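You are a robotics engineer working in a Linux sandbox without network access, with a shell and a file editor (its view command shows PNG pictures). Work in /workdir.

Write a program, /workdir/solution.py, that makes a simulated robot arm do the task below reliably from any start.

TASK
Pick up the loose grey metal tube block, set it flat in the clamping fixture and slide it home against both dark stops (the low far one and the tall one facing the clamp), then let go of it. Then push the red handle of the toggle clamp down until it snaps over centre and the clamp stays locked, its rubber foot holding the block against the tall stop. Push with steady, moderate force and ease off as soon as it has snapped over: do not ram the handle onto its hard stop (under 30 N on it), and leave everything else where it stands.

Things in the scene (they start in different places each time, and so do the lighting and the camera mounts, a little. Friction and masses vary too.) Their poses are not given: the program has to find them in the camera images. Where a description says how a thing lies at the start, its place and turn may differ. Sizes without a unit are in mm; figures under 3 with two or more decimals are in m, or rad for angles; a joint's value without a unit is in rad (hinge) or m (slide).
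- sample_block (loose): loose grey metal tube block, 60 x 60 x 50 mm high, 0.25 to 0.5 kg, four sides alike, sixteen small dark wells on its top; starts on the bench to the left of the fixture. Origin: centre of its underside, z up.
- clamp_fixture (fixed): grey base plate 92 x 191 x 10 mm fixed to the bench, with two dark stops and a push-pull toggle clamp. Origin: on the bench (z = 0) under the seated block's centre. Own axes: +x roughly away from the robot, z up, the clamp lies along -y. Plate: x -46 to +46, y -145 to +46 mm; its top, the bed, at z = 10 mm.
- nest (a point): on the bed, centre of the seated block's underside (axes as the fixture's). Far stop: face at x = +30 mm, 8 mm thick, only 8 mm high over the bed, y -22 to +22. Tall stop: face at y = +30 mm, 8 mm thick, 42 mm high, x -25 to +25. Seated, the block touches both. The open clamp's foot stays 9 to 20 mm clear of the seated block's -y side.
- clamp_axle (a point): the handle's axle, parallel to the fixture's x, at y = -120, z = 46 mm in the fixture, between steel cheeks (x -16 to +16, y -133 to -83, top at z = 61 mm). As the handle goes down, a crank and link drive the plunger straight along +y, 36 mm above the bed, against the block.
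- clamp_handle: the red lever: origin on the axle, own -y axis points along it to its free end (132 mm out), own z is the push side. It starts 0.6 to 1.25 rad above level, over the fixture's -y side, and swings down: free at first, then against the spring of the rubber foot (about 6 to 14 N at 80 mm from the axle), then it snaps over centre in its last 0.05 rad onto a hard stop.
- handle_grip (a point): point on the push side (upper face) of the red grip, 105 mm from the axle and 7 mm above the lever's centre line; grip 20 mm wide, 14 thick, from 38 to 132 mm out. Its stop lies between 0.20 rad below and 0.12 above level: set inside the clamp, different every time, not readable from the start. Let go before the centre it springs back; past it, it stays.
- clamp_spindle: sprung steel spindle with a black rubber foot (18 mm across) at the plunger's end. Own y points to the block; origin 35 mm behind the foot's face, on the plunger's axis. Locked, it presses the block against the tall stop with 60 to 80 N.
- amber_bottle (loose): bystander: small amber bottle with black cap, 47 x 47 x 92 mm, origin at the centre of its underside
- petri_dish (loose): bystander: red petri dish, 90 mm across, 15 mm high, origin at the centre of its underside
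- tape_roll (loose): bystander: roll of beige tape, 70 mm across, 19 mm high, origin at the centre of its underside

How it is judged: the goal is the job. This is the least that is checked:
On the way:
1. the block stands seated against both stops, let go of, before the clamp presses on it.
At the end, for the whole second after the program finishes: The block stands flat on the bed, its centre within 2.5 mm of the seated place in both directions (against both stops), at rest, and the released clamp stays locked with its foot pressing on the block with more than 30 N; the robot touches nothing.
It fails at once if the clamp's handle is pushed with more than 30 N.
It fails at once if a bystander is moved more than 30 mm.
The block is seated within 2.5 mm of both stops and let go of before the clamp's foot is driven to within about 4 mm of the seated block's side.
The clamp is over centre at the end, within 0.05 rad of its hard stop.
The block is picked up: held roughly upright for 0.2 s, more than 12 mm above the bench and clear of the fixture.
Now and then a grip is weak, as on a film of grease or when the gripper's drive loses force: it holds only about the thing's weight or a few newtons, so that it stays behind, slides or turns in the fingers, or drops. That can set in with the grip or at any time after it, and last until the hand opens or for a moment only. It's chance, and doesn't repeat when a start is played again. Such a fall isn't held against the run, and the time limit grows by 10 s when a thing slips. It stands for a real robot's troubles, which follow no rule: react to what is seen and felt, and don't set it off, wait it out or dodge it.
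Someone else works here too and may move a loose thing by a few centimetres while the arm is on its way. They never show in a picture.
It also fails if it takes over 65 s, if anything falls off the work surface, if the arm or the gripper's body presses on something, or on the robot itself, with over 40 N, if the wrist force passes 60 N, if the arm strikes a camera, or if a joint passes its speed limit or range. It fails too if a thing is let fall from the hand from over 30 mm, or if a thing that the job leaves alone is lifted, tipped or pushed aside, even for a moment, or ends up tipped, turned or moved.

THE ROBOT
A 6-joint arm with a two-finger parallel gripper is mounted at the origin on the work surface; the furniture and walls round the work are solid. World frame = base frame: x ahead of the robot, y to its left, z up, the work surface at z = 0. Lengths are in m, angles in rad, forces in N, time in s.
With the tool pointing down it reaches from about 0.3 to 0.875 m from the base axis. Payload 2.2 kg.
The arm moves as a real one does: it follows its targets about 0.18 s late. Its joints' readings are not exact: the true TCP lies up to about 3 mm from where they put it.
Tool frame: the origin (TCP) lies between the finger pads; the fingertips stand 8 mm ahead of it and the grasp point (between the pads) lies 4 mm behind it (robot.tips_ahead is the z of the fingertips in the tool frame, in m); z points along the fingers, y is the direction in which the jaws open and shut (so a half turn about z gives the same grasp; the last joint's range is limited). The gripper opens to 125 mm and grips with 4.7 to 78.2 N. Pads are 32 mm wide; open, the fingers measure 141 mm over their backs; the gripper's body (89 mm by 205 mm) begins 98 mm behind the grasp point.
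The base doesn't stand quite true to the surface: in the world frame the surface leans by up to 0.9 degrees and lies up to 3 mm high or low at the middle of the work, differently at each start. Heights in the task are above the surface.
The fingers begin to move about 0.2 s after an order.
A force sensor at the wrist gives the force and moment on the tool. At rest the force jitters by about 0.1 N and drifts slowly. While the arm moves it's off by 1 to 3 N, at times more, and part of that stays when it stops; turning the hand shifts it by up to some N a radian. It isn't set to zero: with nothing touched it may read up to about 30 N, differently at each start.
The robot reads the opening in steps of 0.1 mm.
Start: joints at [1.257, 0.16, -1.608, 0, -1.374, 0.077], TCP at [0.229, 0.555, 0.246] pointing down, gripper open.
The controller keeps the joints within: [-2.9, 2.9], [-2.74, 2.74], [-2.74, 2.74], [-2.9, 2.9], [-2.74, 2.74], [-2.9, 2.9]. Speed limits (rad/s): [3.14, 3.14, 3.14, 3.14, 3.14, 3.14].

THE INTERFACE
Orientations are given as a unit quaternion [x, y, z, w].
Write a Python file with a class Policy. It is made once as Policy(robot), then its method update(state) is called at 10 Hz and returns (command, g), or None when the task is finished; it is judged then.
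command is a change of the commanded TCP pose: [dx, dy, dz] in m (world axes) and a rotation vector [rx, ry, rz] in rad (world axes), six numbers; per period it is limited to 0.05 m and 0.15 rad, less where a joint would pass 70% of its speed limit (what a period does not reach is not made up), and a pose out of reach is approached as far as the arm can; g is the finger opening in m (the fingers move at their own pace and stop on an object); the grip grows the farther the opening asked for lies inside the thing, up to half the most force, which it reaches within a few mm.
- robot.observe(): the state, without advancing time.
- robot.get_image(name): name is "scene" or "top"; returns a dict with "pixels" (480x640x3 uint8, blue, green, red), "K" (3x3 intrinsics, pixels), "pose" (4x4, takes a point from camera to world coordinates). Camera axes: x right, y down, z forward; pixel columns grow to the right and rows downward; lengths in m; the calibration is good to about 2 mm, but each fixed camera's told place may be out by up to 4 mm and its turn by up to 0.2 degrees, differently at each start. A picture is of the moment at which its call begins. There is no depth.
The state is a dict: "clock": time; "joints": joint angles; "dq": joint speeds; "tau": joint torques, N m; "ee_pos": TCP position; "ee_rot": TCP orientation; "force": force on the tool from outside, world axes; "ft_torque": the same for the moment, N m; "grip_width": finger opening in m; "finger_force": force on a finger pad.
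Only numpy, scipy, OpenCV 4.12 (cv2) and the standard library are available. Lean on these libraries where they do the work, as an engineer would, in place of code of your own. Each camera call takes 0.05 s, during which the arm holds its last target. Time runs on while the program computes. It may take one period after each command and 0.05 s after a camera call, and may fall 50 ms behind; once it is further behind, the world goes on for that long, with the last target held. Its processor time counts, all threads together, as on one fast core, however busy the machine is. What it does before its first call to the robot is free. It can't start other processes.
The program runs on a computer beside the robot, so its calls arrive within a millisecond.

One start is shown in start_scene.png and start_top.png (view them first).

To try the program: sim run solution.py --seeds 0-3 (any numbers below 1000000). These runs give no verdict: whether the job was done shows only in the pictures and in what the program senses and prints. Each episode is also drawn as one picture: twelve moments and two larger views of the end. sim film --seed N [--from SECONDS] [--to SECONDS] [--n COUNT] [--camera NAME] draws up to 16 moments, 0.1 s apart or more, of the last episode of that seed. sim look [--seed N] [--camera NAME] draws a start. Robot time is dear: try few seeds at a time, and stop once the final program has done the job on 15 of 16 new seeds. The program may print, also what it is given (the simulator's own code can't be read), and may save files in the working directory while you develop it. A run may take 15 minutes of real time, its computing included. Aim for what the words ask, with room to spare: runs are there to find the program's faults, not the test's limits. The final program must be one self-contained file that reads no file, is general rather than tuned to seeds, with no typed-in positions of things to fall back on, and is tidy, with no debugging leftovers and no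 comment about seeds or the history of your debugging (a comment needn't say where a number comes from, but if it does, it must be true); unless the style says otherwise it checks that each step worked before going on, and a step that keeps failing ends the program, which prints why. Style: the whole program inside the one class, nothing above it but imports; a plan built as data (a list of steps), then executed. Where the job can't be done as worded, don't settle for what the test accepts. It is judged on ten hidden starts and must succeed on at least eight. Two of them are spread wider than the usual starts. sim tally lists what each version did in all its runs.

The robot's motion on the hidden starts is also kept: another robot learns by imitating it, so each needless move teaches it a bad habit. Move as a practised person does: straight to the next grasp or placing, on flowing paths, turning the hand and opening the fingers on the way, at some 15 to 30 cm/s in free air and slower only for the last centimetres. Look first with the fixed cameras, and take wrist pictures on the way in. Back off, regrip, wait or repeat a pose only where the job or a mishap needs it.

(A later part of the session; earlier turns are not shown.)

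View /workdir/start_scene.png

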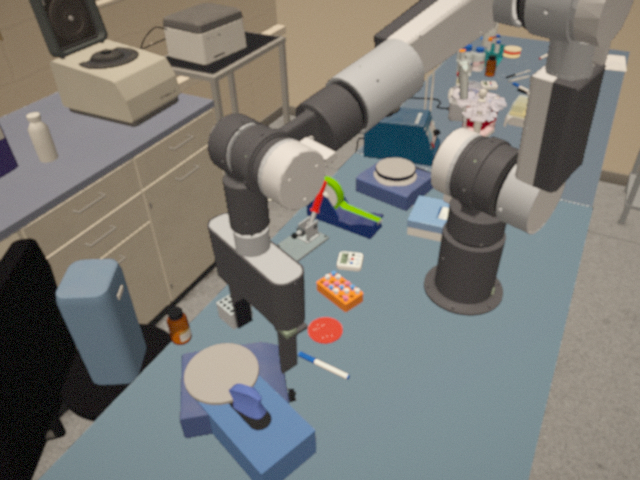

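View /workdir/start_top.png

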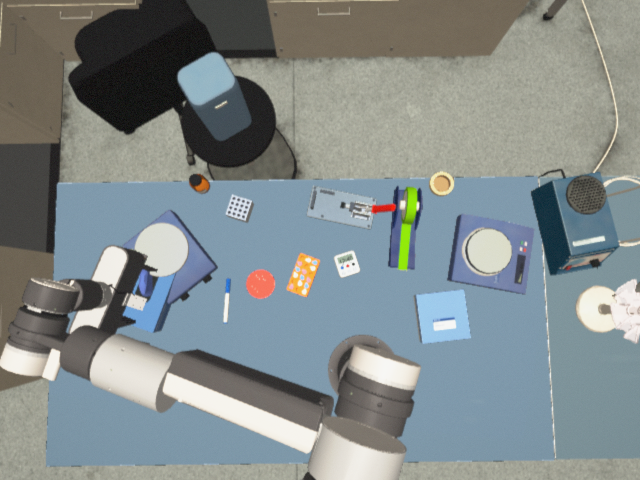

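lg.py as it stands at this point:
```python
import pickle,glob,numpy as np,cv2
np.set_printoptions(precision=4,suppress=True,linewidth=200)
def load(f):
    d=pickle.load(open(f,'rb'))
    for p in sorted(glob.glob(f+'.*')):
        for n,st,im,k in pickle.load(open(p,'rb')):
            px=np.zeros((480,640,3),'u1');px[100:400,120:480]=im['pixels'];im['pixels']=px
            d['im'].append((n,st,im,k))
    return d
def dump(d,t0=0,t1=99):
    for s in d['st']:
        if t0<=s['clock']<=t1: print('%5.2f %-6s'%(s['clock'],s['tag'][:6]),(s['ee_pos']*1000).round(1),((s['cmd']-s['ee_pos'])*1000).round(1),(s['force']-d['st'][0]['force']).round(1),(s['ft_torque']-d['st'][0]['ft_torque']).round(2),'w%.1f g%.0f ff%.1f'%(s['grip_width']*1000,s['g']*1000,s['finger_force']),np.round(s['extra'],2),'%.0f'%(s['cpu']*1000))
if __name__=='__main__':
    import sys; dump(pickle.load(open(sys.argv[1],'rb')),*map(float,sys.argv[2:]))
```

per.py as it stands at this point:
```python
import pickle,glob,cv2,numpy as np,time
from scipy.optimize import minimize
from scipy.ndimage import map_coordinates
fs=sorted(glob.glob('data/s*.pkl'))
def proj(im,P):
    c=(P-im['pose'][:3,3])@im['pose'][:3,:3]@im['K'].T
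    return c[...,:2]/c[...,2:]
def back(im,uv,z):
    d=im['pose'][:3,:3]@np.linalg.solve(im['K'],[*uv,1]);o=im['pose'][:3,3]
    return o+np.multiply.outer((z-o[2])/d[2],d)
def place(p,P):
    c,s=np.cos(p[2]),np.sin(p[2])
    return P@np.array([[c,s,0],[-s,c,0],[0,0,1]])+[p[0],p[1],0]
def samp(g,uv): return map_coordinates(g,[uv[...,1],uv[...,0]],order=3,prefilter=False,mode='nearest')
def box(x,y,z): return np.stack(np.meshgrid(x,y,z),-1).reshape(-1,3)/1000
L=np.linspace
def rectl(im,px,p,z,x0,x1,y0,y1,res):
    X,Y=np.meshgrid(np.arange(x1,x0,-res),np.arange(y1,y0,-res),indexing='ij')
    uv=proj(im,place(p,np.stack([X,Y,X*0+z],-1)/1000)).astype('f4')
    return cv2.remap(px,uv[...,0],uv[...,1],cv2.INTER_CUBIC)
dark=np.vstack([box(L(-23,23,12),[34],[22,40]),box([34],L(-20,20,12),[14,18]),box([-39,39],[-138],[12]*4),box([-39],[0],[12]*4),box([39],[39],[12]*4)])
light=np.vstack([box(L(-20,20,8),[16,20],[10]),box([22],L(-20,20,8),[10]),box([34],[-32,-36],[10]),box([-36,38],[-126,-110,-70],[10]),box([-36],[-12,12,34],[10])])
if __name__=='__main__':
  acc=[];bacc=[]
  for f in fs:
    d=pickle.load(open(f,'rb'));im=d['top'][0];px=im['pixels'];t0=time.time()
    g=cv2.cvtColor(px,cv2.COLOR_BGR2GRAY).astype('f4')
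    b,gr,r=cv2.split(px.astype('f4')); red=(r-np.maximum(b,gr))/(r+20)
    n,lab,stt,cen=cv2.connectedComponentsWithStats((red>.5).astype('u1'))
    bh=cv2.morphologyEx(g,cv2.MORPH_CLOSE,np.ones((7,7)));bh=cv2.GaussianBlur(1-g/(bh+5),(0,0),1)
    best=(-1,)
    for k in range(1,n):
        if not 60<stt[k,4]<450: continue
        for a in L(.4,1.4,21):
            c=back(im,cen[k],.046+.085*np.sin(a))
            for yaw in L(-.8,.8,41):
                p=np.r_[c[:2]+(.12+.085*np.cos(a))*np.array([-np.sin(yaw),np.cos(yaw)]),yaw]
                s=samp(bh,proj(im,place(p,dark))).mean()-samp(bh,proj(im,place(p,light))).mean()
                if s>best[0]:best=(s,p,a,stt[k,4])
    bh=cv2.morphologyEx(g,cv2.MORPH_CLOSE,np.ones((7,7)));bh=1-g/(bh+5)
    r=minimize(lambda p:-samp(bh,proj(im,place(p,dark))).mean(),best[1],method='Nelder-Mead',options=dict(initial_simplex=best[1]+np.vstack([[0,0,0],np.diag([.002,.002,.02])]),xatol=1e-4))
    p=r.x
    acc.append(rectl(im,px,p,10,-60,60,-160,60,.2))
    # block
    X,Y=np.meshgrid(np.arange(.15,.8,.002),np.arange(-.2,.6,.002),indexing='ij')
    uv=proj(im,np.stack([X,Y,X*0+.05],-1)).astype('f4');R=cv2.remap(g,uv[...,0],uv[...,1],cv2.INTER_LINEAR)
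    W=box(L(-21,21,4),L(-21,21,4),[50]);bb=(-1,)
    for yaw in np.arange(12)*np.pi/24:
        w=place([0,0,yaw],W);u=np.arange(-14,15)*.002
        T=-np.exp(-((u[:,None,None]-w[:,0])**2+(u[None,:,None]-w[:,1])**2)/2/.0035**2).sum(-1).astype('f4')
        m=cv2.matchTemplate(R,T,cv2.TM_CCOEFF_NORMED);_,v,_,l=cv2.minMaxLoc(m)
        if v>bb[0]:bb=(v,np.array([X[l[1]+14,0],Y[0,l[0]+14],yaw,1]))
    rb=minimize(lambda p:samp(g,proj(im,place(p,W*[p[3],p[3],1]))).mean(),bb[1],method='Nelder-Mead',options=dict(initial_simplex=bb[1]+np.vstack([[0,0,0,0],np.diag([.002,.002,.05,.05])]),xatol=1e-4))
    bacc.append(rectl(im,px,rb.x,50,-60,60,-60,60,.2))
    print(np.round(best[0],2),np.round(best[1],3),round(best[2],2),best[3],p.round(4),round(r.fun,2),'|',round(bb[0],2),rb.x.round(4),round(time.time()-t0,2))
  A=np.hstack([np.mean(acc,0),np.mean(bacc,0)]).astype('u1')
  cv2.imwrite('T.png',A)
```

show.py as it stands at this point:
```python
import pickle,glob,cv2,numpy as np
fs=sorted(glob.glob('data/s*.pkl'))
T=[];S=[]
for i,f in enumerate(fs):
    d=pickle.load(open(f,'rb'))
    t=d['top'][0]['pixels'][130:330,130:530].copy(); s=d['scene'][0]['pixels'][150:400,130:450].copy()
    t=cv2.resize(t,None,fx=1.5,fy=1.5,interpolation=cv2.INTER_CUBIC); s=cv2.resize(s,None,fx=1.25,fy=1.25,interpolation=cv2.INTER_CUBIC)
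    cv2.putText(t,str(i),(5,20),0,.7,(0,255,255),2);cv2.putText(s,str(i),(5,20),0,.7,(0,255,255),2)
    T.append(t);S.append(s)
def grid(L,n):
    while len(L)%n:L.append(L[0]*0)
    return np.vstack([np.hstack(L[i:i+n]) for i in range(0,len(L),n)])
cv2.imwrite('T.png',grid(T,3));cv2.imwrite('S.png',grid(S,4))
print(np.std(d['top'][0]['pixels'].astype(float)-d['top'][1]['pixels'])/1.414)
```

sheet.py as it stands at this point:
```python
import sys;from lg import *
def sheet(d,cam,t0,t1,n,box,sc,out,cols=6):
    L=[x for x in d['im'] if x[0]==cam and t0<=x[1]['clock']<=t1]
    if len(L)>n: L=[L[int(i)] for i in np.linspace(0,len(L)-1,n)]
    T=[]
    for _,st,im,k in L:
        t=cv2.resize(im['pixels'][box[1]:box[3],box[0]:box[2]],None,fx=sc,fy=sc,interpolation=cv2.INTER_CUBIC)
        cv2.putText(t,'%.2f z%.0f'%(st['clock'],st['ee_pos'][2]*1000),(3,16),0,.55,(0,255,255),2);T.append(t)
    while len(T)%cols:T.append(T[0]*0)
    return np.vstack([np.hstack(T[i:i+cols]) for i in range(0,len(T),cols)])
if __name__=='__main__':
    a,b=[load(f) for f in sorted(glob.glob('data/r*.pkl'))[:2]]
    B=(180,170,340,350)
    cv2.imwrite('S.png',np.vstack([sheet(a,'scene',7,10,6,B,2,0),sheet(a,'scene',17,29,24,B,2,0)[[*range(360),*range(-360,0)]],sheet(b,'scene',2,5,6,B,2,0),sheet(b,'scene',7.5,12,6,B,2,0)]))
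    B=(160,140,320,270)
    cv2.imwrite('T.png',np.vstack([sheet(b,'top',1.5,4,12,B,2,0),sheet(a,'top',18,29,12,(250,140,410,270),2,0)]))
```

```bash
cd /workdir; cat > solution.py <<'E'
import cv2
import numpy as np
from scipy.ndimage import map_coordinates
from scipy.optimize import minimize
from scipy.spatial.transform import Rotation


class Policy:
    """Seats the tube block in the fixture and locks the toggle clamp.

    A planar pose is (x, y, yaw). The hand always points down; its yaw is that of the jaws' axis.
    Each step of the plan is a generator that yields commands and returns None, or why it failed.
    """

    # The robot (m, rad, s).
    START_TARGET = (0.229, 0.555, 0.246)
    PAD_HALF = 0.016
    PERIOD = 0.1
    SPEED = 0.26
    ACCELERATION = 0.6
    BRAKING = 0.35
    MAX_STEP = 0.045
    MAX_TURN = 0.11
    TIME_LIMIT = 62.0

    # The block and the fixture, in their own frames.
    BLOCK_WIDTH = 0.060
    BLOCK_HEIGHT = 0.050
    BED = 0.010
    RIM = 0.055                 # top of the clamp's foot, a little above the tall stop
    AXLE = (-0.120, 0.046)      # y, z

    # How they are handled.
    GRIP_HEIGHT = 0.033         # TCP above the block's underside
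    CARRY_HEIGHT = 0.080        # block's underside above the bench
    SET_DOWN_X = -0.011         # short of the far stop
    PUSH_RADIUS = 0.115         # outer edge of the fingertips, from the axle
    SEAT_TOLERANCE = 0.002

    def __init__(self, robot):
        self.robot = robot
        # (name, action, step to go back to if it fails, failures allowed)
        self.plan = [
            ("find fixture", self.find_fixture, "find fixture", 2),
            ("find block", self.find_block, "find block", 1),
            ("reach", self.reach, "find block", 2),
            ("grip", self.grip, "find block", 3),
            ("carry", self.carry, "find block", 3),
            ("set down", self.set_down, "find block", 2),
            ("slide home", self.slide_home, "find block", 2),
            ("let go", self.let_go, "let go", 1),
            ("go to handle", self.go_to_handle, "find block", 2),
            ("lock clamp", self.lock_clamp, "lock clamp", 2),
            ("inspect", self.inspect, "inspect", 0),
        ]
        self.execution = self.execute()
        self.step_name = None
        self.state = None
        self.forces = []
        self.sent_at = 0.0

        self.pos = None             # commanded TCP position
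        self.yaw = 0.0              # commanded yaw
        self.opening = 0.125        # commanded finger opening
        self.speed = 0.0

        self.overview = None        # top picture taken before the arm moves
        self.fixture = None
        self.handle_angle = None
        self.foot_y = None
        self.block = None           # as the top camera places it
        self.block_base = 0.0       # height of what it stands on
        self.top_saw_at = -np.inf
        self.scene_shifts = []      # scene camera's reading minus top camera's
        self.side_offset = 0.0      # held block's centre along the pads
        self.sag = 0.0              # how far it has slid down in the fingers
        self.grip_view = None       # scene camera's reading of the held block minus the TCP
        self.aloft = False
        self.free_force = None      # wrist force just before the block touched down
        self.seat_x = 0.0           # TCP's x in the fixture with the block seated

        span = np.linspace
        self.wells = self.grid(span(-21, 21, 4), span(-21, 21, 4), [0])
        self.well_ring = self.grid([-5, 5], [-5, 5], [0])
        screws = np.repeat([[38, 38, 12], [-38, 0, 12], [38, -137, 12], [-38, -137, 12]], 4, 0) / 1000
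        self.fixture_dark = np.vstack([self.grid(span(-23, 23, 12), [34], [22, 40]),
                                       self.grid([34], span(-20, 20, 12), [14, 18]), screws])
        self.fixture_light = np.vstack([self.grid(span(-20, 20, 8), [16, 20], [10]),
                                        self.grid([22], span(-20, 20, 8), [10]),
                                        self.grid([-36, 38], [-126, -110, -70, -34], [10]),
                                        self.grid([-36], [-12, 12, 34], [10])])
        self.well_templates = [(yaw, self.well_template(yaw)) for yaw in np.arange(15) * np.pi / 30]

    # ------------------------------------------------------------------ executing the plan

    def update(self, state):
        self.state = state
        self.forces.append(state["force"])
        if self.pos is None:
            # The resting arm can hang a few mm off the target that commands are added to.
            at_start = np.linalg.norm(state["ee_pos"] - self.START_TARGET) < 0.015
            self.pos = np.array(self.START_TARGET if at_start else state["ee_pos"])
            self.yaw = self.jaw_yaw(state)
        if state["clock"] > self.TIME_LIMIT:
            print(f"stopped: out of time in '{self.step_name}'")
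            return None
        return next(self.execution, None)

    def execute(self):
        names = [step[0] for step in self.plan]
        failures = dict.fromkeys(names, 0)
        index = 0
        while index < len(self.plan):
            self.step_name, action, go_back_to, allowed = self.plan[index]
            fault = yield from action()
            if fault is None:
                index += 1
                continue
            failures[self.step_name] += 1
            if failures[self.step_name] > allowed:
                print(f"stopped: '{self.step_name}' failed: {fault}")
                return
            print(f"'{self.step_name}': {fault}; going back to '{go_back_to}'")
            index = names.index(go_back_to)
        print("done: block seated and clamp locked")

    # ------------------------------------------------------------------ the steps

    def find_fixture(self):
        self.overview = self.picture("top")
        found = self.locate_fixture(self.overview)
        if found is None:
            yield from self.pause(1)
            return "no fixture in the top picture"
        self.fixture, self.handle_angle, self.foot_y = found

    def find_block(self):
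        """Finds the block; after a mishap, frees the hand and withdraws until the block shows."""
        if self.block is None and self.search_block(self.overview):
            return None
        if self.aloft and self.holding():
            fault = yield from self.put_back()
            if fault:
                return fault
        self.aloft = False
        if self.opening < 0.09:
            self.opening = 0.1
            yield from self.pause(4)

        def block_shows():
            return self.search_block(self.picture("top")) or self.search_block(self.picture("scene"))

        x, y, z = self.pos
        way_out = [[x, y, max(z, 0.16)], [x, max(y, self.fixture[1] + 0.25), 0.24]]
        if not (block_shows() or (yield from self.glide(way_out, speed=0.15, watch=block_shows))):
            yield from self.pause(3)
            if not block_shows():
                return "the block is not to be seen standing upright"

    def reach(self):
        """Goes round the block with open fingers, following it if it is moved meanwhile."""
        free = self.recent_force()
        cameras = ["scene", "top"]

        def watch():
            if np.linalg.norm(self.state["force"] - free) > 12:
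                return "bumped"
            top_is_blind = self.state["clock"] - self.top_saw_at > 0.7 and self.scene_shifts
            cameras.reverse()
            return "moved" if self.track_block("scene" if top_is_blind else cameras[0]) else None

        for _ in range(5):
            yaw, self.opening = self.choose_grasp()
            goal = np.array([*self.block[:2], self.block_base + self.GRIP_HEIGHT])
            over_top = self.block_base + self.BLOCK_HEIGHT + 0.03
            distance = np.linalg.norm(goal[:2] - self.pos[:2])
            way = [[*goal[:2], max(over_top, min(self.pos[2], over_top + 0.4 * distance))], goal]
            if self.pos[2] < over_top and (distance > 0.012 or abs(yaw - self.yaw) > 0.2):
                way.insert(0, [*self.pos[:2], over_top])
            elif self.pos[2] < over_top:
                way = [goal]
            event = yield from self.glide(way, yaw, radius=min(0.08, 0.01 + 0.4 * distance), watch=watch)
            if event is None:
                yield from self.pause(1)
                event = watch()
            if event is None:
                return None
            if event == "bumped":
                yield self.command(self.state["ee_pos"] + [0, 0, 0.01])
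                yield from self.glide([self.pos + [0, 0, 0.04]])
                return "the hand bumped into something"
        return "the block does not stay put"

    def grip(self):
        self.opening = self.BLOCK_WIDTH - 0.005
        for _ in range(15):
            yield self.command(self.pos)
            if self.state["finger_force"] > 20 and self.holding():
                break
        else:
            return (f"no firm grip ({self.state['finger_force']:.0f} N "
                    f"at {self.state['grip_width'] * 1000:.0f} mm)")
        tcp = self.state["ee_pos"]
        seen = self.locate_block(self.picture("scene"), tcp, self.block_base + self.BLOCK_HEIGHT, 0.04)
        centre = self.block[:2]
        self.grip_view = None
        if seen is not None:
            if not self.scene_shifts and np.linalg.norm(seen[:2] - centre) < 0.014:
                self.scene_shifts.append(seen[:2] - centre)
            self.grip_view = np.append(seen[:2], self.block_base + self.BLOCK_HEIGHT) - tcp
        along_pads = np.array([-np.sin(self.yaw), np.cos(self.yaw)])
        self.side_offset = (centre - tcp[:2]) @ along_pads
        self.sag = tcp[2] - self.block_base - self.GRIP_HEIGHT
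        if seen is not None and abs((seen[:2] - self.scene_shift() - centre) @ along_pads) > 0.01:
            return "the block is not where the hand went for it"

    def carry(self):
        """Lifts the block over the tall stop to just above the gap between stop and foot."""
        if self.in_nest():
            return None
        self.aloft = True
        free = self.recent_force()

        def watch():
            if np.linalg.norm(self.state["force"] - free) > 18:
                return "bumped"
            return self.check_hold()

        event = "slid"
        while event == "slid":
            height = self.tcp_height(self.CARRY_HEIGHT)
            x, y, _ = self.in_fixture(self.SET_DOWN_X, self.gap_middle() - self.side_offset, 0)
            way = [[*self.pos[:2], height], [x, y, height], [x, y, self.tcp_height(self.RIM + 0.003)]]
            event = yield from self.glide(way, self.fixture[2], end_speed=0.02, watch=watch)
        if event == "bumped":
            yield self.command(self.state["ee_pos"] + [0, 0, 0.005])
            return "the block bumped into something"
        return event

    def set_down(self):
        """Lowers the block onto the bed, stepping aside if it catches on the stop or the foot."""
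        if not self.aloft:
            self.free_force = self.recent_force(2)
            return None
        for _ in range(4):
            free_moment = self.state["ft_torque"]
            event = yield from self.lower([(self.RIM - 0.009, 0.02), (self.BED + 0.007, 0.06),
                                           (self.BED - 0.007, 0.012)])
            if not self.holding():
                return "the block slipped out of the fingers"
            if event is None or self.state["ee_pos"][2] < self.tcp_height(self.RIM - 0.015):
                self.aloft = False
                return None
            aside = -0.005 * self.caught_side(free_moment) * self.fixture_axes()[1]
            above = self.state["ee_pos"] + [0, 0, 0.005]
            yield from self.glide([above, above + aside], speed=0.03, radius=0.002)
            yield from self.pause(3)
        return "the block does not go in between the stop and the foot"

    def slide_home(self):
        """Slides the block into the corner of the stops until it stands still against both."""
        axes = self.fixture_axes()
        start = self.pos.copy()
        track = []
        for _ in range(45):
            load = axes @ (self.state["force"] - self.free_force) * [-1, -1, 1]
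            track.append(axes @ self.state["ee_pos"])
            travel = (axes @ (self.pos - start))[:2]
            spent = travel > [0.036, 0.028]
            still = len(track) > 3 and np.abs(track[-1] - track[-3])[:2].max() < 0.0003
            if not self.holding():
                return "the block slipped out of the fingers"
            if np.all(spent | (load[:2] > 6)) and (still or spent.any()):
                self.seat_x = self.to_fixture(self.state["ee_pos"])[0]
                return None
            advance = 0.0018 * np.clip(1 - load[:2] / 9, -0.3, 1) * ~spent
            rise = np.clip(0.00003 * (load[2] - 3), -0.0002, 0.0005) if load[2] > 3 or self.block_base == 0 else 0
            yield self.command(self.pos + np.append(advance, rise) @ axes, self.fixture[2])
        return "the block does not come to rest against the stops"

    def let_go(self):
        """Takes the pressure off first, or the block would tip over the low stop as the jaws part."""
        yield self.command(self.state["ee_pos"])
        self.opening = 0.085
        for _ in range(12):
            yield self.command(self.pos)
            if self.state["grip_width"] > self.BLOCK_WIDTH + 0.004:
                return None
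        return "the fingers do not open"

    def go_to_handle(self):
        """Brings the closed fingers up to the handle, and checks the block before the foot moves."""
        def close_when_clear():
            if self.state["ee_pos"][2] > self.BED + self.BLOCK_HEIGHT + 0.012:
                self.opening = 0.0

        way = [[*self.pos[:2], 0.12], self.on_handle(self.handle_angle + 0.4),
               self.on_handle(self.handle_angle + 0.1)]
        yield from self.glide(way, self.fixture[2], end_speed=0.09, watch=close_when_clear)
        self.free_force = self.recent_force(3)
        fault = self.seating_fault()
        if fault:
            yield from self.glide([self.on_handle(self.handle_angle + 0.4)])
        return fault

    def lock_clamp(self):
        """Swings the handle down until it runs away from the fingers, then lifts off to test it."""
        axes = self.fixture_axes()
        _, y, z = self.to_fixture(self.pos)
        angle = np.arctan2(z - self.robot.tips_ahead - self.AXLE[1], self.AXLE[0] - y + self.PAD_HALF) - 0.06
        peak, trough, fault = 0.0, np.inf, "the handle never snapped over"
        while angle > -0.36:
            load = (self.state["force"] - self.free_force) @ (np.sin(angle) * axes[1] + np.cos(angle) * axes[2])
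            peak = max(peak, load)
            if peak > 3 and load < 0.4 * peak:
                trough = min(trough, load)
            ran_away = peak > 3 and load < 0.5 * peak and self.state["finger_force"] < 0.05 and angle < 0.25
            if ran_away or load > trough + 2.5:
                fault = None
                break
            if load > 17:
                fault = "the handle is blocked"
                break
            speed = np.interp(angle, [0.3, 0.7], [0.025, 0.09])
            if peak > 3 and angle < 0.45:
                speed = 0.006 + (speed - 0.006) * np.clip(load / peak, 0, 1) ** 2
            if load > 13:
                speed = 0.006
            radius = self.PUSH_RADIUS if angle > 0 else self.PUSH_RADIUS - 2 * self.PAD_HALF
            angle -= speed * self.PERIOD / radius
            self.extra = angle
            yield self.command(self.on_handle(angle))

        # A handle that is not over centre follows the fingers up and keeps pressing on them.
        yield from self.glide([self.on_handle(angle + 0.15), self.on_handle(angle + 0.3)], speed=0.1)
        yield from self.pause(3)
        if fault is None and self.state["finger_force"] > 0.3:
            fault = "the handle sprang back"
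        return fault

    def inspect(self):
        fault = self.seating_fault()
        if fault:
            yield from self.pause(1)
            return self.seating_fault()

    # ------------------------------------------------------------------ handling the block

    def holding(self):
        return abs(self.state["grip_width"] - self.BLOCK_WIDTH) < 0.003

    def check_hold(self):
        """Returns a fault if the block is gone, "slid" if the scene camera shows it lower in the hand."""
        if not self.holding():
            return "the block slipped out of the fingers"
        if self.grip_view is None:
            return None
        image = self.picture("scene")
        expected = image["tcp"] + self.grip_view
        seen = self.locate_block(image, expected, expected[2], 0.03)
        if seen is None:
            return None
        ray = expected - image["pose"][:3, 3]
        shift_per_drop = ray[:2] / ray[2]
        drop = (seen[:2] - expected[:2]) @ shift_per_drop / (shift_per_drop @ shift_per_drop)
        self.extra = drop * 1000
        if drop > 0.006:
            self.sag += drop
            self.grip_view[2] -= drop
            return "slid"

    def lower(self, stages):
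        """Goes down through (underside height, speed) stages; returns "touched" on contact."""
        for underside, speed in stages:
            while self.pos[2] > self.tcp_height(underside) + 1e-6 and self.holding():
                self.free_force = np.median(self.forces[-6:-1], axis=0)
                if self.state["force"][2] - self.free_force[2] > 3:
                    yield self.command([*self.pos[:2], self.state["ee_pos"][2]])
                    return "touched"
                z = max(self.pos[2] - speed * self.PERIOD, self.tcp_height(underside))
                yield self.command([*self.pos[:2], z])

    def caught_side(self, free_moment):
        """+1 if the block's underside is supported on the fixture's +y side, else -1."""
        sensor_to_underside = [0, 0, -0.21 - self.GRIP_HEIGHT]
        force = self.state["force"] - self.free_force
        moment = self.state["ft_torque"] - free_moment - np.cross(sensor_to_underside, force)
        return 1 if moment @ self.fixture_axes()[0] > 0 else -1

    def put_back(self):
        """Stands the held block where it was picked up, to take it afresh."""
        height = self.tcp_height(self.CARRY_HEIGHT + 0.01)
        x, y, _ = self.block
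        way = [[*self.pos[:2], height], [x, y, height], [x, y, self.tcp_height(self.block_base + 0.03)]]
        yield from self.glide(way, self.nearest_quarter_turn(self.block[2], self.yaw), end_speed=0.02, radius=0.02)
        yield from self.lower([(self.block_base - 0.01, 0.015)])
        yield from self.pause(2)

    def choose_grasp(self):
        """Yaw and opening: the least turn to the fixture and the widest jaws that have room."""
        aligned = self.nearest_quarter_turn(self.block[2], self.fixture[2])
        if self.in_nest():
            return aligned, 0.1
        crosswise = aligned - np.copysign(np.pi / 2, aligned - self.fixture[2])
        options = [(yaw, opening, turn_cost + opening_cost)
                   for yaw, turn_cost in ((aligned, 0), (crosswise, 0.15))
                   for opening, opening_cost in ((0.125, 0), (0.105, 0.02), (0.088, 0.06))]
        if abs(crosswise - self.yaw) < abs(aligned - self.yaw) and self.pos[2] < 0.2:
            options = [(yaw, opening, cost - 0.15 * (yaw == crosswise)) for yaw, opening, cost in options]
        yaw, opening, _ = min(options, key=lambda option: option[2] + self.clutter_under_fingers(*option[:2]))
        return yaw, opening

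    def in_nest(self):
        x, y, _ = self.to_fixture([*self.block[:2], 0])
        skew = self.nearest_quarter_turn(self.block[2], self.fixture[2]) - self.fixture[2]
        return -0.025 < x < 0.003 and -0.024 < y < 0.003 and abs(skew) < 0.3

    def seating_fault(self):
        """None if the block shows upright against both stops."""
        top = self.BED + self.BLOCK_HEIGHT
        image = self.picture("top")
        pose, wells, _ = self.fit_wells(image, self.fixture, top)
        offset = self.to_fixture([*pose[:2], 0])[:2]
        self.extra = np.append(offset * 1000, [pose[2] - self.fixture[2], wells])
        if wells >= 7 and np.abs(offset).max() > self.SEAT_TOLERANCE:
            return f"the block is {np.round(offset * 1000, 1)} mm off its seat"
        if wells >= 14:
            return None
        seen = self.locate_block(self.picture("scene"), self.fixture, top, 0.05)
        if seen is None or np.linalg.norm(seen[:2] - self.scene_shift() - self.fixture[:2]) > (0.011 if wells >= 7 else 0.007):
            return "the block is not to be seen on its seat"

    # ------------------------------------------------------------------ motion

    def command(self, pos, yaw=None):
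        """The command that moves the target towards a pose, within what one period can do."""
        step = np.asarray(pos) - self.pos
        step *= min(1, self.MAX_STEP / (np.linalg.norm(step) + 1e-12))
        turn = 0.0 if yaw is None else np.clip(yaw - self.yaw, -self.MAX_TURN, self.MAX_TURN)
        now = self.robot.observe()["clock"]
        self.speed = np.linalg.norm(step) / max(now - self.sent_at, self.PERIOD)
        self.sent_at = now
        self.pos = self.pos + step
        self.yaw += turn
        return [*step, 0.0, 0.0, turn], self.opening

    def pause(self, periods):
        for _ in range(periods):
            yield self.command(self.pos)

    def glide(self, waypoints, yaw=None, speed=SPEED, end_speed=0.0, radius=0.04, watch=None):
        """Follows waypoints with rounded corners, turning on the way; ends early if watch reports."""
        path = self.rounded_path([self.pos, *waypoints], radius)
        lengths = np.append(0, np.cumsum(np.linalg.norm(np.diff(path, axis=0), axis=1)))
        total = max(lengths[-1], 1e-4)
        first_yaw = self.yaw
        turn_rate = 0.0 if yaw is None else (yaw - first_yaw) / (0.75 * total)
        done, pace = 0.0, self.speed
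        while done < total:
            period = np.clip(self.robot.observe()["clock"] - self.sent_at, self.PERIOD, 0.2)
            if done == 0 and pace == 0:
                period = self.PERIOD
            stoppable = np.sqrt(end_speed ** 2 + 2 * self.BRAKING * (total - done)) - self.BRAKING * period / 2
            pace = min(pace + self.ACCELERATION * period, speed, max(stoppable, end_speed, 0.02))
            advance = min(pace * period, self.MAX_STEP)
            if turn_rate and done < 0.75 * total:
                advance = min(advance, self.MAX_TURN / abs(turn_rate))
            done = min(done + advance, total)
            yield self.command([np.interp(done, lengths, path[:, i]) for i in range(3)],
                               first_yaw + turn_rate * min(done, 0.75 * total))
            event = watch() if watch else None
            if event:
                return event

    @staticmethod
    def rounded_path(waypoints, radius):
        points = np.array(waypoints, float)
        points = points[np.append(True, np.linalg.norm(np.diff(points, axis=0), axis=1) > 1e-4)]
        legs = np.diff(points, axis=0)
        lengths = np.linalg.norm(legs, axis=1)
        room = lengths * [1 if i in (0, len(legs) - 1) else 0.5 for i in range(len(legs))]
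        t = np.linspace(0, 1, 12)[:, None]
        path = [points[:1]]
        for i in range(1, len(legs)):
            before, after = (legs[k] / lengths[k] * min(radius, room[k]) for k in (i - 1, i))
            path.append(points[i] - (1 - t) ** 2 * before + t ** 2 * after)
        return np.vstack(path + [points[-1:]])

    def recent_force(self, count=4):
        return np.median(self.forces[-count:], axis=0)

    # ------------------------------------------------------------------ geometry

    @staticmethod
    def grid(xs, ys, zs):
        """All combinations of the coordinates, from mm to m."""
        return np.stack(np.meshgrid(xs, ys, zs), -1).reshape(-1, 3) / 1000

    @staticmethod
    def place(pose, points, height=0.0):
        """Points given in a planar pose's frame, in the world."""
        c, s = np.cos(pose[2]), np.sin(pose[2])
        return np.asarray(points) @ np.array([[c, s, 0], [-s, c, 0], [0, 0, 1]]) + [pose[0], pose[1], height]

    @staticmethod
    def jaw_yaw(state):
        jaws = Rotation.from_quat(state["ee_rot"]).apply([0, 1, 0])
        return np.arctan2(jaws[1], jaws[0])

    @staticmethod
    def nearest_quarter_turn(yaw, near):
        return near + (yaw - near + np.pi / 4) % (np.pi / 2) - np.pi / 4

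    def fixture_axes(self):
        return self.place([0, 0, self.fixture[2]], np.eye(3))

    def in_fixture(self, x, y, z):
        return self.place(self.fixture, [x, y, z])

    def to_fixture(self, point):
        return self.fixture_axes() @ (point - self.in_fixture(0, 0, 0))

    def gap_middle(self):
        """Block centre's y halfway between touching the foot and touching the tall stop."""
        return (self.foot_y + self.BLOCK_WIDTH / 2) / 2

    def tcp_height(self, underside):
        return underside + self.GRIP_HEIGHT + self.sag

    def on_handle(self, angle):
        """TCP position with the fingertips on the grip: outer edge above level, inner edge below."""
        edge = self.PAD_HALF if angle > 0 else -self.PAD_HALF
        radius = self.PUSH_RADIUS - self.PAD_HALF + edge
        y = self.AXLE[0] - radius * np.cos(angle) + 0.007 * np.sin(angle)
        z = self.AXLE[1] + radius * np.sin(angle) + 0.007 * np.cos(angle)
        return self.in_fixture(self.seat_x, y + edge, z + self.robot.tips_ahead)

    # ------------------------------------------------------------------ vision

    def picture(self, name):
        state = self.robot.observe()
        return self.prepare(name, self.robot.get_image(name), state)

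    def prepare(self, name, image, state):
        """Adds to a picture its grey values and a mask of what the gripper leaves in view."""
        image = dict(image, name=name, tcp=state["ee_pos"], clock=state["clock"])
        image["grey"] = cv2.cvtColor(image["pixels"], cv2.COLOR_BGR2GRAY).astype(np.float32)
        image["clear"] = np.ones_like(image["grey"])
        half = state["grip_width"] * 500
        parts = [self.grid([-105, 105], [-48, 48], [92, 200])]
        parts += [self.grid([side * (half - 4), side * (half + 15)], [-20, 20], [-12, 100]) for side in (-1, 1)]
        for corners in parts if name == "scene" else []:
            points = self.place([*image["tcp"][:2], self.jaw_yaw(state)], corners, image["tcp"][2])
            outline = cv2.convexHull(np.rint(self.project(image, points)).astype(np.int32))
            cv2.fillConvexPoly(image["clear"], outline, 0)
        return image

    @staticmethod
    def project(image, points):
        rays = (points - image["pose"][:3, 3]) @ image["pose"][:3, :3] @ image["K"].T
        return rays[..., :2] / rays[..., 2:]

    def sample(self, image, values, points):
        pixels = self.project(image, points)
        return map_coordinates(values, [pixels[..., 1], pixels[..., 0]], prefilter=False, mode="nearest")

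    @staticmethod
    def best_pose(score, start, turn):
        """The planar pose near start with the highest score."""
        simplex = start + np.vstack([np.zeros(3), np.diag([0.002, 0.002, turn])])
        options = {"initial_simplex": simplex, "xatol": 3e-4, "fatol": 1e-3, "maxfev": 150}
        return minimize(lambda pose: -score(pose), start, method="Nelder-Mead", options=options).x

    def locate_fixture(self, image):
        """Pose, handle angle and foot position: a red blob with the stops and screws next to it."""
        blue, green, red = cv2.split(image["pixels"].astype(np.float32))
        is_red = (red - np.maximum(blue, green)) / (red + 20) > 0.5
        _, _, stats, centres = cv2.connectedComponentsWithStats(is_red.astype(np.uint8))
        grey = image["grey"]
        dark = 1 - grey / (cv2.morphologyEx(grey, cv2.MORPH_CLOSE, np.ones((7, 7))) + 5)
        soft = cv2.GaussianBlur(dark, (0, 0), 1)
        angles = np.linspace(0.4, 1.4, 21)
        grips = np.column_stack([0 * angles, self.AXLE[0] - 0.085 * np.cos(angles),
                                 self.AXLE[1] + 0.085 * np.sin(angles)])
        camera = image["pose"][:3, 3]
        best_score, best = 0.1, None
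        for centre in centres[(stats[:, cv2.CC_STAT_AREA] > 50) & (stats[:, cv2.CC_STAT_AREA] < 450)]:
            ray = image["pose"][:3, :3] @ np.linalg.solve(image["K"], [*centre, 1])
            middles = camera + np.outer((grips[:, 2] - camera[2]) / ray[2], ray)
            for yaw in np.arange(-1.0, 1.0, 0.03):
                origins = (middles - self.place([0, 0, yaw], grips))[:, None]
                on_dark, on_light = (self.sample(image, soft, origins + self.place([0, 0, yaw], points)).mean(1)
                                     for points in (self.fixture_dark, self.fixture_light))
                k = np.argmax(on_dark - on_light)
                if on_dark[k] - on_light[k] > best_score:
                    best_score, best = on_dark[k] - on_light[k], (np.append(origins[k, 0, :2], yaw), centre)
        if best is None:
            return None
        pose = self.best_pose(lambda p: self.sample(image, dark, self.place(p, self.fixture_dark)).mean(), best[0], 0.02)
        angle = angles[np.argmin(np.linalg.norm(self.project(image, self.place(pose, grips)) - best[1], axis=1))]
        axis = self.grid([0], np.linspace(-56, -30, 53), [48])
        profile = self.sample(image, grey, self.place(pose, axis))
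        on_foot = profile <= (profile.min() + profile[-6:].mean()) / 2
        return pose, angle, np.clip(axis[on_foot, 1].max(), -0.050, -0.039)

    def well_template(self, yaw):
        cells = np.arange(-17, 18) * 0.002
        x, y, _ = self.place([0, 0, yaw], self.wells).T
        spots = np.exp(-((cells[:, None, None] - x) ** 2 + (cells[None, :, None] - y) ** 2) / (2 * 0.0015 ** 2))
        return (spots / spots.sum((0, 1))).sum(-1).astype(np.float32)

    def locate_block(self, image, near, height, reach):
        """Pose of the block's top at this height within reach of a place, or None if unsure."""
        cells = np.arange(-reach - 0.034, reach + 0.035, 0.002)
        x, y = np.meshgrid(near[0] + cells, near[1] + cells, indexing="ij")
        pixels = self.project(image, np.dstack([x, y, np.full_like(x, height)])).astype(np.float32)
        view = cv2.remap(image["grey"], pixels, None, cv2.INTER_CUBIC)
        clear = cv2.remap(image["clear"], pixels, None, cv2.INTER_NEAREST)
        ring = cv2.circle(np.zeros((7, 7), np.uint8), (3, 3), 3, 1)
        around = cv2.erode(view, ring)
        spots = cv2.dilate((around - view) / (np.abs(around) + 30), np.ones((2, 2)))
        votes = (np.clip(spots / 0.1, 0, 1) - 0.3) * clear
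        best_score, start = 2.0, None
        for yaw, template in self.well_templates:
            _, score, _, (column, row) = cv2.minMaxLoc(cv2.matchTemplate(votes, template, cv2.TM_CCORR))
            if score > best_score:
                best_score, start = score, np.array([x[row + 17, 0], y[0, column + 17], yaw])
        if start is None:
            return None
        pose, wells, missing = self.fit_wells(image, start, height)
        self.dbg = (round(best_score, 1), wells, missing)
        return pose if wells >= 6 and missing <= 1 else None

    def fit_wells(self, image, start, height):
        """Refines a block pose; also counts the wells seen and those missing though in clear view."""
        def contrast(pose):
            centres = self.sample(image, image["grey"], self.place(pose, self.wells, height))
            rings = self.sample(image, image["grey"], self.place(pose, self.wells[:, None] + self.well_ring, height))
            return (rings - centres[:, None]) / (rings + 30)

        def in_view(pose):
            return self.sample(image, image["clear"], self.place(pose, self.wells, height)) > 0.7

        used = in_view(start)
        pose = self.best_pose(lambda p: np.sum(used * np.clip(contrast(p).min(1) + 0.2, 0, None)) / 16, start, 0.04)
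        used = used & (contrast(pose).min(1) > 0.08)
        if used.any():
            pose = self.best_pose(lambda p: contrast(p)[used].mean(), pose, 0.02)
        seen = contrast(pose).min(1) > 0.08
        return pose, int(seen.sum()), int((in_view(pose) & ~seen).sum())

    def scene_shift(self):
        return np.median(self.scene_shifts, axis=0) if self.scene_shifts else np.zeros(2)

    def search_block(self, image):
        """Looks for the block all over the work area, on the bench or on the fixture's bed."""
        near, reach = (self.fixture, 0.45) if self.block is None else ((self.block + self.fixture) / 2, 0.25)
        pose = self.locate_block(image, near, self.BLOCK_HEIGHT, reach)
        if pose is None:
            return False
        shift = np.append(self.scene_shift(), 0) if image["name"] == "scene" else 0
        x, y, _ = self.to_fixture([*(pose - shift)[:2], 0])
        base = self.BED if abs(x) < 0.055 and -0.1 < y < 0.03 else 0.0
        if base:
            pose = self.locate_block(image, pose, base + self.BLOCK_HEIGHT, 0.02)
            if pose is None:
                return False
        if self.block is None:
            self.clutter = self.clutter_map(image, pose)
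        self.block, self.block_base = pose - shift, base
        self.top_saw_at = image["clock"] if image["name"] == "top" else -np.inf
        return True

    def track_block(self, camera):
        """Takes a picture and updates the block's pose; True if it has been moved."""
        image = self.picture(camera)
        pose = self.locate_block(image, self.block, self.block_base + self.BLOCK_HEIGHT, 0.08)
        self.extra = [0] if pose is None else np.append((pose - self.block)[:2] * 1000, [camera == "top"])
        if pose is None:
            return False
        turned = abs(self.nearest_quarter_turn(pose[2], self.block[2]) - self.block[2]) > 0.08
        if camera == "top":
            self.top_saw_at = image["clock"]
        else:
            shift = pose[:2] - self.block[:2]
            fresh = image["clock"] - self.top_saw_at < 0.2
            if (fresh or not self.scene_shifts) and not turned and np.linalg.norm(shift) < 0.016:
                self.scene_shifts.append(shift)
            pose[:2] -= self.scene_shift()
        moved = turned or np.linalg.norm(pose[:2] - self.block[:2]) > 0.004
        if moved:
            self.block = pose
        return moved

    def clutter_map(self, image, block):
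        """1 where the top picture shows anything but bare bench or the block."""
        colours = cv2.cvtColor(image["pixels"], cv2.COLOR_BGR2LAB).astype(np.float32)
        patch = self.place([*block[:2], 0], self.grid(np.arange(-150, 60, 8), np.arange(-120, 121, 8), [0]))
        bench = np.median([self.sample(image, channel, patch) for channel in cv2.split(colours)], axis=1)
        clutter = (np.linalg.norm((colours - bench) * [0.4, 1, 1], axis=2) > 12).astype(np.float32)
        corners = self.place(block, self.grid([-34, 34], [-34, 34], [0, 50]))
        outline = cv2.convexHull(np.rint(self.project(image, corners)).astype(np.int32))
        return cv2.fillConvexPoly(clutter, outline, 0)

    def clutter_under_fingers(self, yaw, opening):
        across = opening * 500 + np.linspace(-8, 20, 8)
        footprint = self.grid(np.append(across, -across), np.linspace(-26, 26, 14), [25])
        return self.sample(self.overview, self.clutter, self.place([*self.block[:2], yaw], footprint)).mean()
E
cat > off.py <<'E'
from lg import *; import time,sys
from solution import Policy
class R: tips_ahead=.008
for f in sorted(glob.glob('data/s*.pkl')):
    d=pickle.load(open(f,'rb'));out=[]
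    for im in d['top'][:2]:
        p=Policy(R());t=time.time();p.overview=p.prepare('top',im,d['st']);p.fixture,a,ft=p.locate_fixture(p.overview);t1=time.time()-t
        ok=p.search_block(p.overview);out.append(p.fixture)
    p.pos=d['st']['ee_pos'];p.yaw=p.jaw_yaw(d['st'])
    print(p.pos,p.fixture,(out[0]-out[1])*1000,round(a,2),ft,ok,p.block,p.dbg,np.round(p.choose_grasp(),3),'%.2f %.2f'%(t1,time.time()-t))
for f in sorted(glob.glob('data/r*.pkl'))[:2]:
    d=load(f);p=Policy(R());n,st,im,k=d['im'][0];p.overview=p.prepare('top',im,st);p.fixture,a,ft=p.locate_fixture(p.overview);p.search_block(p.overview)
    for n,st,im,k in d['im'][1:]:
        I=p.prepare(n,im,st);tag=d['st'][k]['tag'];p.dbg=None;t=time.time()
        if tag in('reach','close'): r=p.locate_block(I,p.block,.05,.08);ref=p.block[:2]
        elif tag in('carry','lower') and n=='scene': r=p.locate_block(I,st['ee_pos'],st['ee_pos'][2]+.01,.03);ref=st['ee_pos'][:2]
        elif tag in('toh','up','open') and n=='top' and st['ee_pos'][2]>120e-3: r,*p.dbg=p.fit_wells(I,p.fixture,.06);ref=p.fixture[:2]
        else: continue
        print('%.2f'%st['clock'],tag,n,p.dbg,None if r is None else (((r[:2]-ref)*1000).round(1),r[2].round(2)),'%.0fms'%((time.time()-t)*1000))
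E
python3 off.py
```

```text
[0.226  0.5503 0.2408] [0.4868 0.2354 0.137 ] [0.0065 0.0851 0.2028] 1.15 -0.044 True [0.3416 0.3355 1.2648] (9.2, 16, 0) [-0.306  0.125] 0.02 0.09
[0.2276 0.555  0.2463] [ 0.4715  0.1558 -0.2424] [ 0.045   0.033  -0.4368] 0.8 -0.045 True [0.4246 0.2904 1.2378] (9.7, 16, 0) [-0.333  0.125] 0.03 0.10
[0.2261 0.5503 0.2409] [ 0.4866  0.1319 -0.209 ] [ 0.0185  0.0077 -0.4764] 0.95 -0.047 True [0.5051 0.3505 0.3266] (9.3, 16, 0) [-1.244  0.125] 0.04 0.11
[0.2261 0.5498 0.2374] [ 0.4889  0.1853 -0.0075] [ 0.1046  0.033  -0.6782] 1.05 -0.044 True [0.4293 0.4083 1.0089] (8.7, 16, 0) [-0.562  0.105] 0.03 0.10
[0.2274 0.5544 0.2424] [ 0.5046  0.2241 -0.1313] [ 0.0342 -0.0445 -0.8995] 0.9 -0.049 True [0.3806 0.3505 0.6848] (7.7, 16, 0) [-0.886  0.125] 0.03 0.10
[0.2259 0.5499 0.2374] [ 0.5087  0.2125 -0.2163] [-0.0284 -0.0046  0.7335] 0.95 -0.043 True [0.4574 0.355  0.9856] (8.7, 16, 0) [-0.585  0.125] 0.03 0.10
[0.2273 0.5543 0.2425] [ 0.4796  0.1816 -0.0924] [ 0.0369  0.0006 -0.4071] 1.05 -0.044 True [0.4358 0.4295 1.1591] (8.4, 16, 0) [-0.412  0.105] 0.03 0.10
[0.226  0.5498 0.2374] [ 0.4804  0.1662 -0.1513] [ 0.0483 -0.0497  1.079 ] 0.95 -0.044 True [0.4151 0.3751 0.6751] (8.6, 16, 0) [-0.896  0.125] 0.03 0.10
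[0.226  0.5503 0.2408] [0.512  0.1995 0.0679] [-0.039  -0.0462 -0.4212] 1.1 -0.0495 True [0.4321 0.4263 0.8391] (9.1, 16, 0) [0.839 0.125] 0.03 0.11
[0.226  0.5502 0.2408] [0.4494 0.1797 0.0723] [-0.0139 -0.     -0.3509] 1.05 -0.0485 True [0.4281 0.3721 0.6223] (9.4, 16, 0) [0.622 0.125] 0.03 0.10
[0.2258 0.5498 0.2374] [ 0.5125  0.1958 -0.1838] [ 0.1097  0.0201 -0.5244] 0.85 -0.045 True [0.4102 0.2907 0.9707] (8.8, 16, 0) [-0.6    0.125] 0.03 0.10
[0.226  0.5497 0.2374] [ 0.4757  0.3226 -0.2351] [-0.0199  0.0147 -0.4514] 0.9 -0.042 True [0.3546 0.2888 1.3768] (9.1, 16, 0) [-0.194  0.088] 0.02 0.09
[0.2261 0.5498 0.2374] [ 0.4551  0.1673 -0.1749] [-0.045  -0.0777  0.4649] 0.8 -0.044 True [0.3768 0.3285 0.934 ] (9.0, 16, 0) [-0.637  0.125] 0.02 0.09
[0.226  0.5503 0.2409] [ 0.5148  0.2284 -0.1433] [-0.0834  0.0219  0.9993] 0.8 -0.043 True [0.4145 0.3192 1.1541] (9.4, 16, 0) [-0.417  0.105] 0.02 0.09
0.15 reach top (8.5, 16, 0) (array([0., 0.]), np.float64(1.26)) 12ms
0.20 reach scene None None 2ms
0.35 reach top (8.4, 16, 0) (array([-0.,  0.]), np.float64(1.26)) 11ms
0.40 reach scene None None 2ms
0.55 reach top (8.4, 16, 0) (array([0., 0.]), np.float64(1.26)) 11ms
0.60 reach scene None None 2ms
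0.75 reach top (8.4, 16, 0) (array([-0.,  0.]), np.float64(1.26)) 11ms
0.80 reach scene None None 2ms
0.95 reach top (8.4, 16, 0) (array([-0.,  0.]), np.float64(1.26)) 11ms
1.00 reach scene None None 2ms
1.15 reach top (8.4, 16, 0) (array([-0.,  0.]), np.float64(1.27)) 11ms
1.20 reach scene None None 2ms
1.35 reach top (8.4, 16, 0) (array([-0.,  0.]), np.float64(1.27)) 11ms
1.40 reach scene (2.7, 6, 0) (array([ 3.1, -0.6]), np.float64(1.28)) 12ms
1.55 reach top (8.5, 16, 0) (array([0., 0.]), np.float64(1.27)) 11ms
1.60 reach scene (4.1, 7, 0) (array([ 3.1, -0.4]), np.float64(1.27)) 11ms
1.75 reach top (8.4, 16, 0) (array([0., 0.]), np.float64(1.27)) 11ms
1.80 reach scene (4.8, 8, 0) (array([ 3.2, -0.5]), np.float64(1.27)) 10ms
1.95 reach top (8.4, 16, 0) (array([-0.,  0.]), np.float64(1.27)) 12ms
2.00 reach scene (5.9, 11, 0) (array([ 3.2, -0.5]), np.float64(1.27)) 11ms
2.15 reach top (8.4, 16, 0) (array([-0.,  0.]), np.float64(1.27)) 11ms
2.20 reach scene (7.8, 14, 0) (array([ 3.2, -0.6]), np.float64(1.27)) 12ms
2.35 reach top (6.7, 14, 2) None 12ms
2.40 reach scene (8.9, 16, 0) (array([ 3.2, -0.5]), np.float64(1.27)) 10ms
2.55 reach top (3.1, 10, 6) None 11ms
2.60 reach scene (8.8, 16, 0) (array([ 3.2, -0.5]), np.float64(1.27)) 10ms
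2.75 reach top None None 2ms
2.80 reach scene (7.5, 13, 0) (array([ 3.2, -0.6]), np.float64(1.27)) 11ms
2.95 reach top None None 2ms
3.00 reach scene (6.9, 12, 0) (array([ 3.1, -0.5]), np.float64(1.27)) 11ms
3.15 reach top None None 2ms
3.20 reach scene (7.0, 12, 1) (array([ 3.1, -0.5]), np.float64(1.27)) 10ms
3.35 reach top None None 2ms
3.40 reach scene (6.1, 13, 0) (array([ 3.2, -0.6]), np.float64(1.27)) 10ms
3.55 reach top None None 2ms
3.60 reach scene (4.5, 13, 0) (array([ 3.3, -0.6]), np.float64(1.28)) 10ms
3.75 reach top None None 2ms
3.80 reach scene (4.4, 13, 0) (array([ 3.3, -0.6]), np.float64(1.28)) 11ms
4.05 close top None None 2ms
4.10 close scene (4.5, 13, 0) (array([ 3.3, -0.6]), np.float64(1.28)) 10ms
7.00 carry scene None None 5ms
7.20 carry scene None None 5ms
7.40 carry scene None None 5ms
7.60 carry scene None None 5ms
7.80 carry scene None None 5ms
8.00 carry scene (2.6, 9, 0) (array([12.5, -5.4]), np.float64(-0.08)) 16ms
8.20 carry scene (3.4, 11, 0) (array([13.1, -4.3]), np.float64(-0.01)) 14ms
8.40 carry scene (3.6, 11, 0) (array([13.4, -3. ]), np.float64(0.07)) 14ms
8.60 carry scene (3.2, 10, 1) (array([-0.1, -3.6]), np.float64(0.12)) 14ms
8.80 carry scene (3.4, 10, 1) (array([ 0.2, -3.5]), np.float64(0.15)) 14ms
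9.00 carry scene (3.0, 11, 1) (array([13.8, -1.4]), np.float64(0.16)) 14ms
9.20 carry scene (3.1, 10, 2) None 14ms
9.40 carry scene (3.3, 9, 1) (array([ 0. , -3.2]), np.float64(0.16)) 14ms
9.60 carry scene (2.7, 10, 2) None 15ms
9.90 lower scene (2.9, 10, 1) (array([-0.1, -3.3]), np.float64(0.15)) 14ms
19.05 toh top [4, 12] (array([-7.2,  0. ]), np.float64(0.14)) 10ms
19.25 toh top [0, 16] (array([-11.8,  -7.4]), np.float64(0.49)) 7ms
19.45 toh top [0, 16] (array([1.4, 3.7]), np.float64(0.14)) 6ms
19.65 toh top [0, 16] (array([0.7, 3.3]), np.float64(0.23)) 6ms
19.85 toh top [0, 16] (array([-8.6, -4.2]), np.float64(0.33)) 7ms
20.05 toh top [0, 16] (array([ 4.5, -5. ]), np.float64(0.18)) 10ms
20.25 toh top [6, 10] (array([6.6, 2. ]), np.float64(0.15)) 12ms
20.45 toh top [9, 7] (array([6.6, 2. ]), np.float64(0.15)) 10ms
28.05 up top [15, 1] (array([6.4, 2.2]), np.float64(0.12)) 9ms
0.28 reach top (8.3, 16, 0) (array([0., 0.]), np.float64(0.33)) 11ms
0.33 reach scene None None 2ms
0.48 reach top (8.2, 16, 0) (array([0., 0.]), np.float64(0.33)) 10ms
0.53 reach scene None None 2ms
0.68 reach top (8.2, 16, 0) (array([0., 0.]), np.float64(0.33)) 10ms
0.73 reach scene None None 2ms
0.88 reach top (8.3, 16, 0) (array([0., 0.]), np.float64(0.33)) 10ms
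0.93 reach scene None None 2ms
1.08 reach top (8.2, 16, 0) (array([0., 0.]), np.float64(0.33)) 11ms
1.13 reach scene (2.1, 5, 0) None 13ms
1.28 reach top (8.3, 16, 0) (array([0., 0.]), np.float64(0.33)) 10ms
1.33 reach scene None None 2ms
1.48 reach top (8.3, 16, 0) (array([0., 0.]), np.float64(0.33)) 11ms
1.53 reach scene None None 2ms
1.68 reach top (8.3, 16, 0) (array([0., 0.]), np.float64(0.33)) 11ms
1.73 reach scene (2.3, 5, 2) None 12ms
1.88 reach top (8.3, 16, 0) (array([0., 0.]), np.float64(0.33)) 12ms
1.93 reach scene (5.2, 11, 1) (array([-6.4,  4.4]), np.float64(0.32)) 12ms
2.08 reach top (8.3, 16, 0) (array([0., 0.]), np.float64(0.33)) 11ms
2.13 reach scene (7.4, 15, 1) (array([-6.5,  4.5]), np.float64(0.32)) 10ms
2.28 reach top (8.3, 16, 0) (array([0., 0.]), np.float64(0.33)) 11ms
2.33 reach scene (7.9, 16, 0) (array([-6.5,  4.5]), np.float64(0.32)) 10ms
2.48 reach top (8.3, 16, 0) (array([-0.,  0.]), np.float64(0.33)) 11ms
2.53 reach scene (7.9, 16, 0) (array([-6.5,  4.4]), np.float64(0.32)) 10ms
2.68 reach top (9.8, 16, 0) (array([16.7, -8.9]), np.float64(0.32)) 11ms
2.73 reach scene (7.8, 16, 0) (array([10.3, -4.3]), np.float64(0.32)) 12ms
2.88 reach top (9.8, 16, 0) (array([16.7, -8.9]), np.float64(0.32)) 11ms
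2.93 reach scene (7.9, 16, 0) (array([10.3, -4.3]), np.float64(0.33)) 11ms
3.08 reach top (8.0, 15, 1) (array([16.5, -8.9]), np.float64(0.33)) 11ms
3.13 reach scene (7.9, 16, 0) (array([10.3, -4.3]), np.float64(0.32)) 10ms
3.28 reach top (7.9, 14, 2) None 10ms
3.33 reach scene (7.9, 16, 0) (array([10.3, -4.3]), np.float64(0.33)) 11ms
3.48 reach top (6.3, 16, 0) (array([16.6, -8.8]), np.float64(0.32)) 10ms
3.53 reach scene (8.0, 16, 0) (array([10.3, -4.3]), np.float64(0.33)) 10ms
3.68 reach top None None 2ms
3.73 reach scene (7.9, 16, 0) (array([10.3, -4.3]), np.float64(0.32)) 10ms
3.88 reach top None None 2ms
3.93 reach scene (7.8, 16, 0) (array([10.2, -4.3]), np.float64(0.33)) 11ms
4.08 reach top None None 2ms
4.13 reach scene (7.8, 16, 0) (array([10.3, -4.3]), np.float64(0.33)) 11ms
4.28 reach top None None 2ms
4.33 reach scene (7.9, 16, 0) (array([10.2, -4.3]), np.float64(0.33)) 10ms
4.48 reach top None None 2ms
4.53 reach scene (6.9, 16, 0) (array([10.3, -4.2]), np.float64(0.32)) 10ms
4.78 close top None None 2ms
4.83 close scene (5.2, 16, 0) (array([10.3, -4.3]), np.float64(0.32)) 11ms
7.73 carry scene (3.7, 11, 0) (array([  5.1, -13.1]), np.float64(0.42)) 15ms
7.93 carry scene (3.5, 11, 0) (array([  5. , -12.9]), np.float64(0.41)) 16ms
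8.13 carry scene (3.3, 11, 0) (array([17.4, -7.5]), np.float64(0.41)) 14ms
8.33 carry scene (2.8, 10, 0) (array([  4. , -12.9]), np.float64(0.37)) 14ms
8.53 carry scene (3.1, 9, 1) (array([15.9, -9. ]), np.float64(0.32)) 15ms
8.73 carry scene (2.4, 7, 0) (array([  1. , -13.6]), np.float64(0.24)) 14ms
8.93 carry scene (2.2, 6, 0) (array([ 13.2, -11.7]), np.float64(0.15)) 15ms
9.13 carry scene None None 6ms
9.33 carry scene None None 5ms
9.53 carry scene None None 6ms
9.73 carry scene None None 5ms
9.93 carry scene None None 5ms
10.13 carry scene None None 5ms
10.33 carry scene None None 5ms
10.53 carry scene None None 5ms
10.73 carry scene None None 5ms
11.03 lower scene None None 5ms
21.18 toh top [3, 13] (array([-0.2,  2.9]), np.float64(-0.24)) 11ms
21.38 toh top [0, 16] (array([-0.8, -0.7]), np.float64(-0.05)) 8ms
21.58 toh top [0, 16] (array([-9.5, 30.8]), np.float64(0.0)) 8ms
21.78 toh top [0, 16] (array([-4.8,  3. ]), np.float64(-0.19)) 5ms
21.98 toh top [0, 16] (array([ 2.4, -2.6]), np.float64(-0.21)) 5ms
22.18 toh top [0, 16] (array([ 3.9, -0.8]), np.float64(-0.26)) 9ms
22.38 toh top [3, 13] (array([ 5.1, -0.6]), np.float64(-0.21)) 11ms
22.58 toh top [3, 13] (array([ 3.3, -0.3]), np.float64(-0.22)) 9ms
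22.78 toh top [3, 13] (array([ 2. , -0.4]), np.float64(-0.24)) 9ms
```

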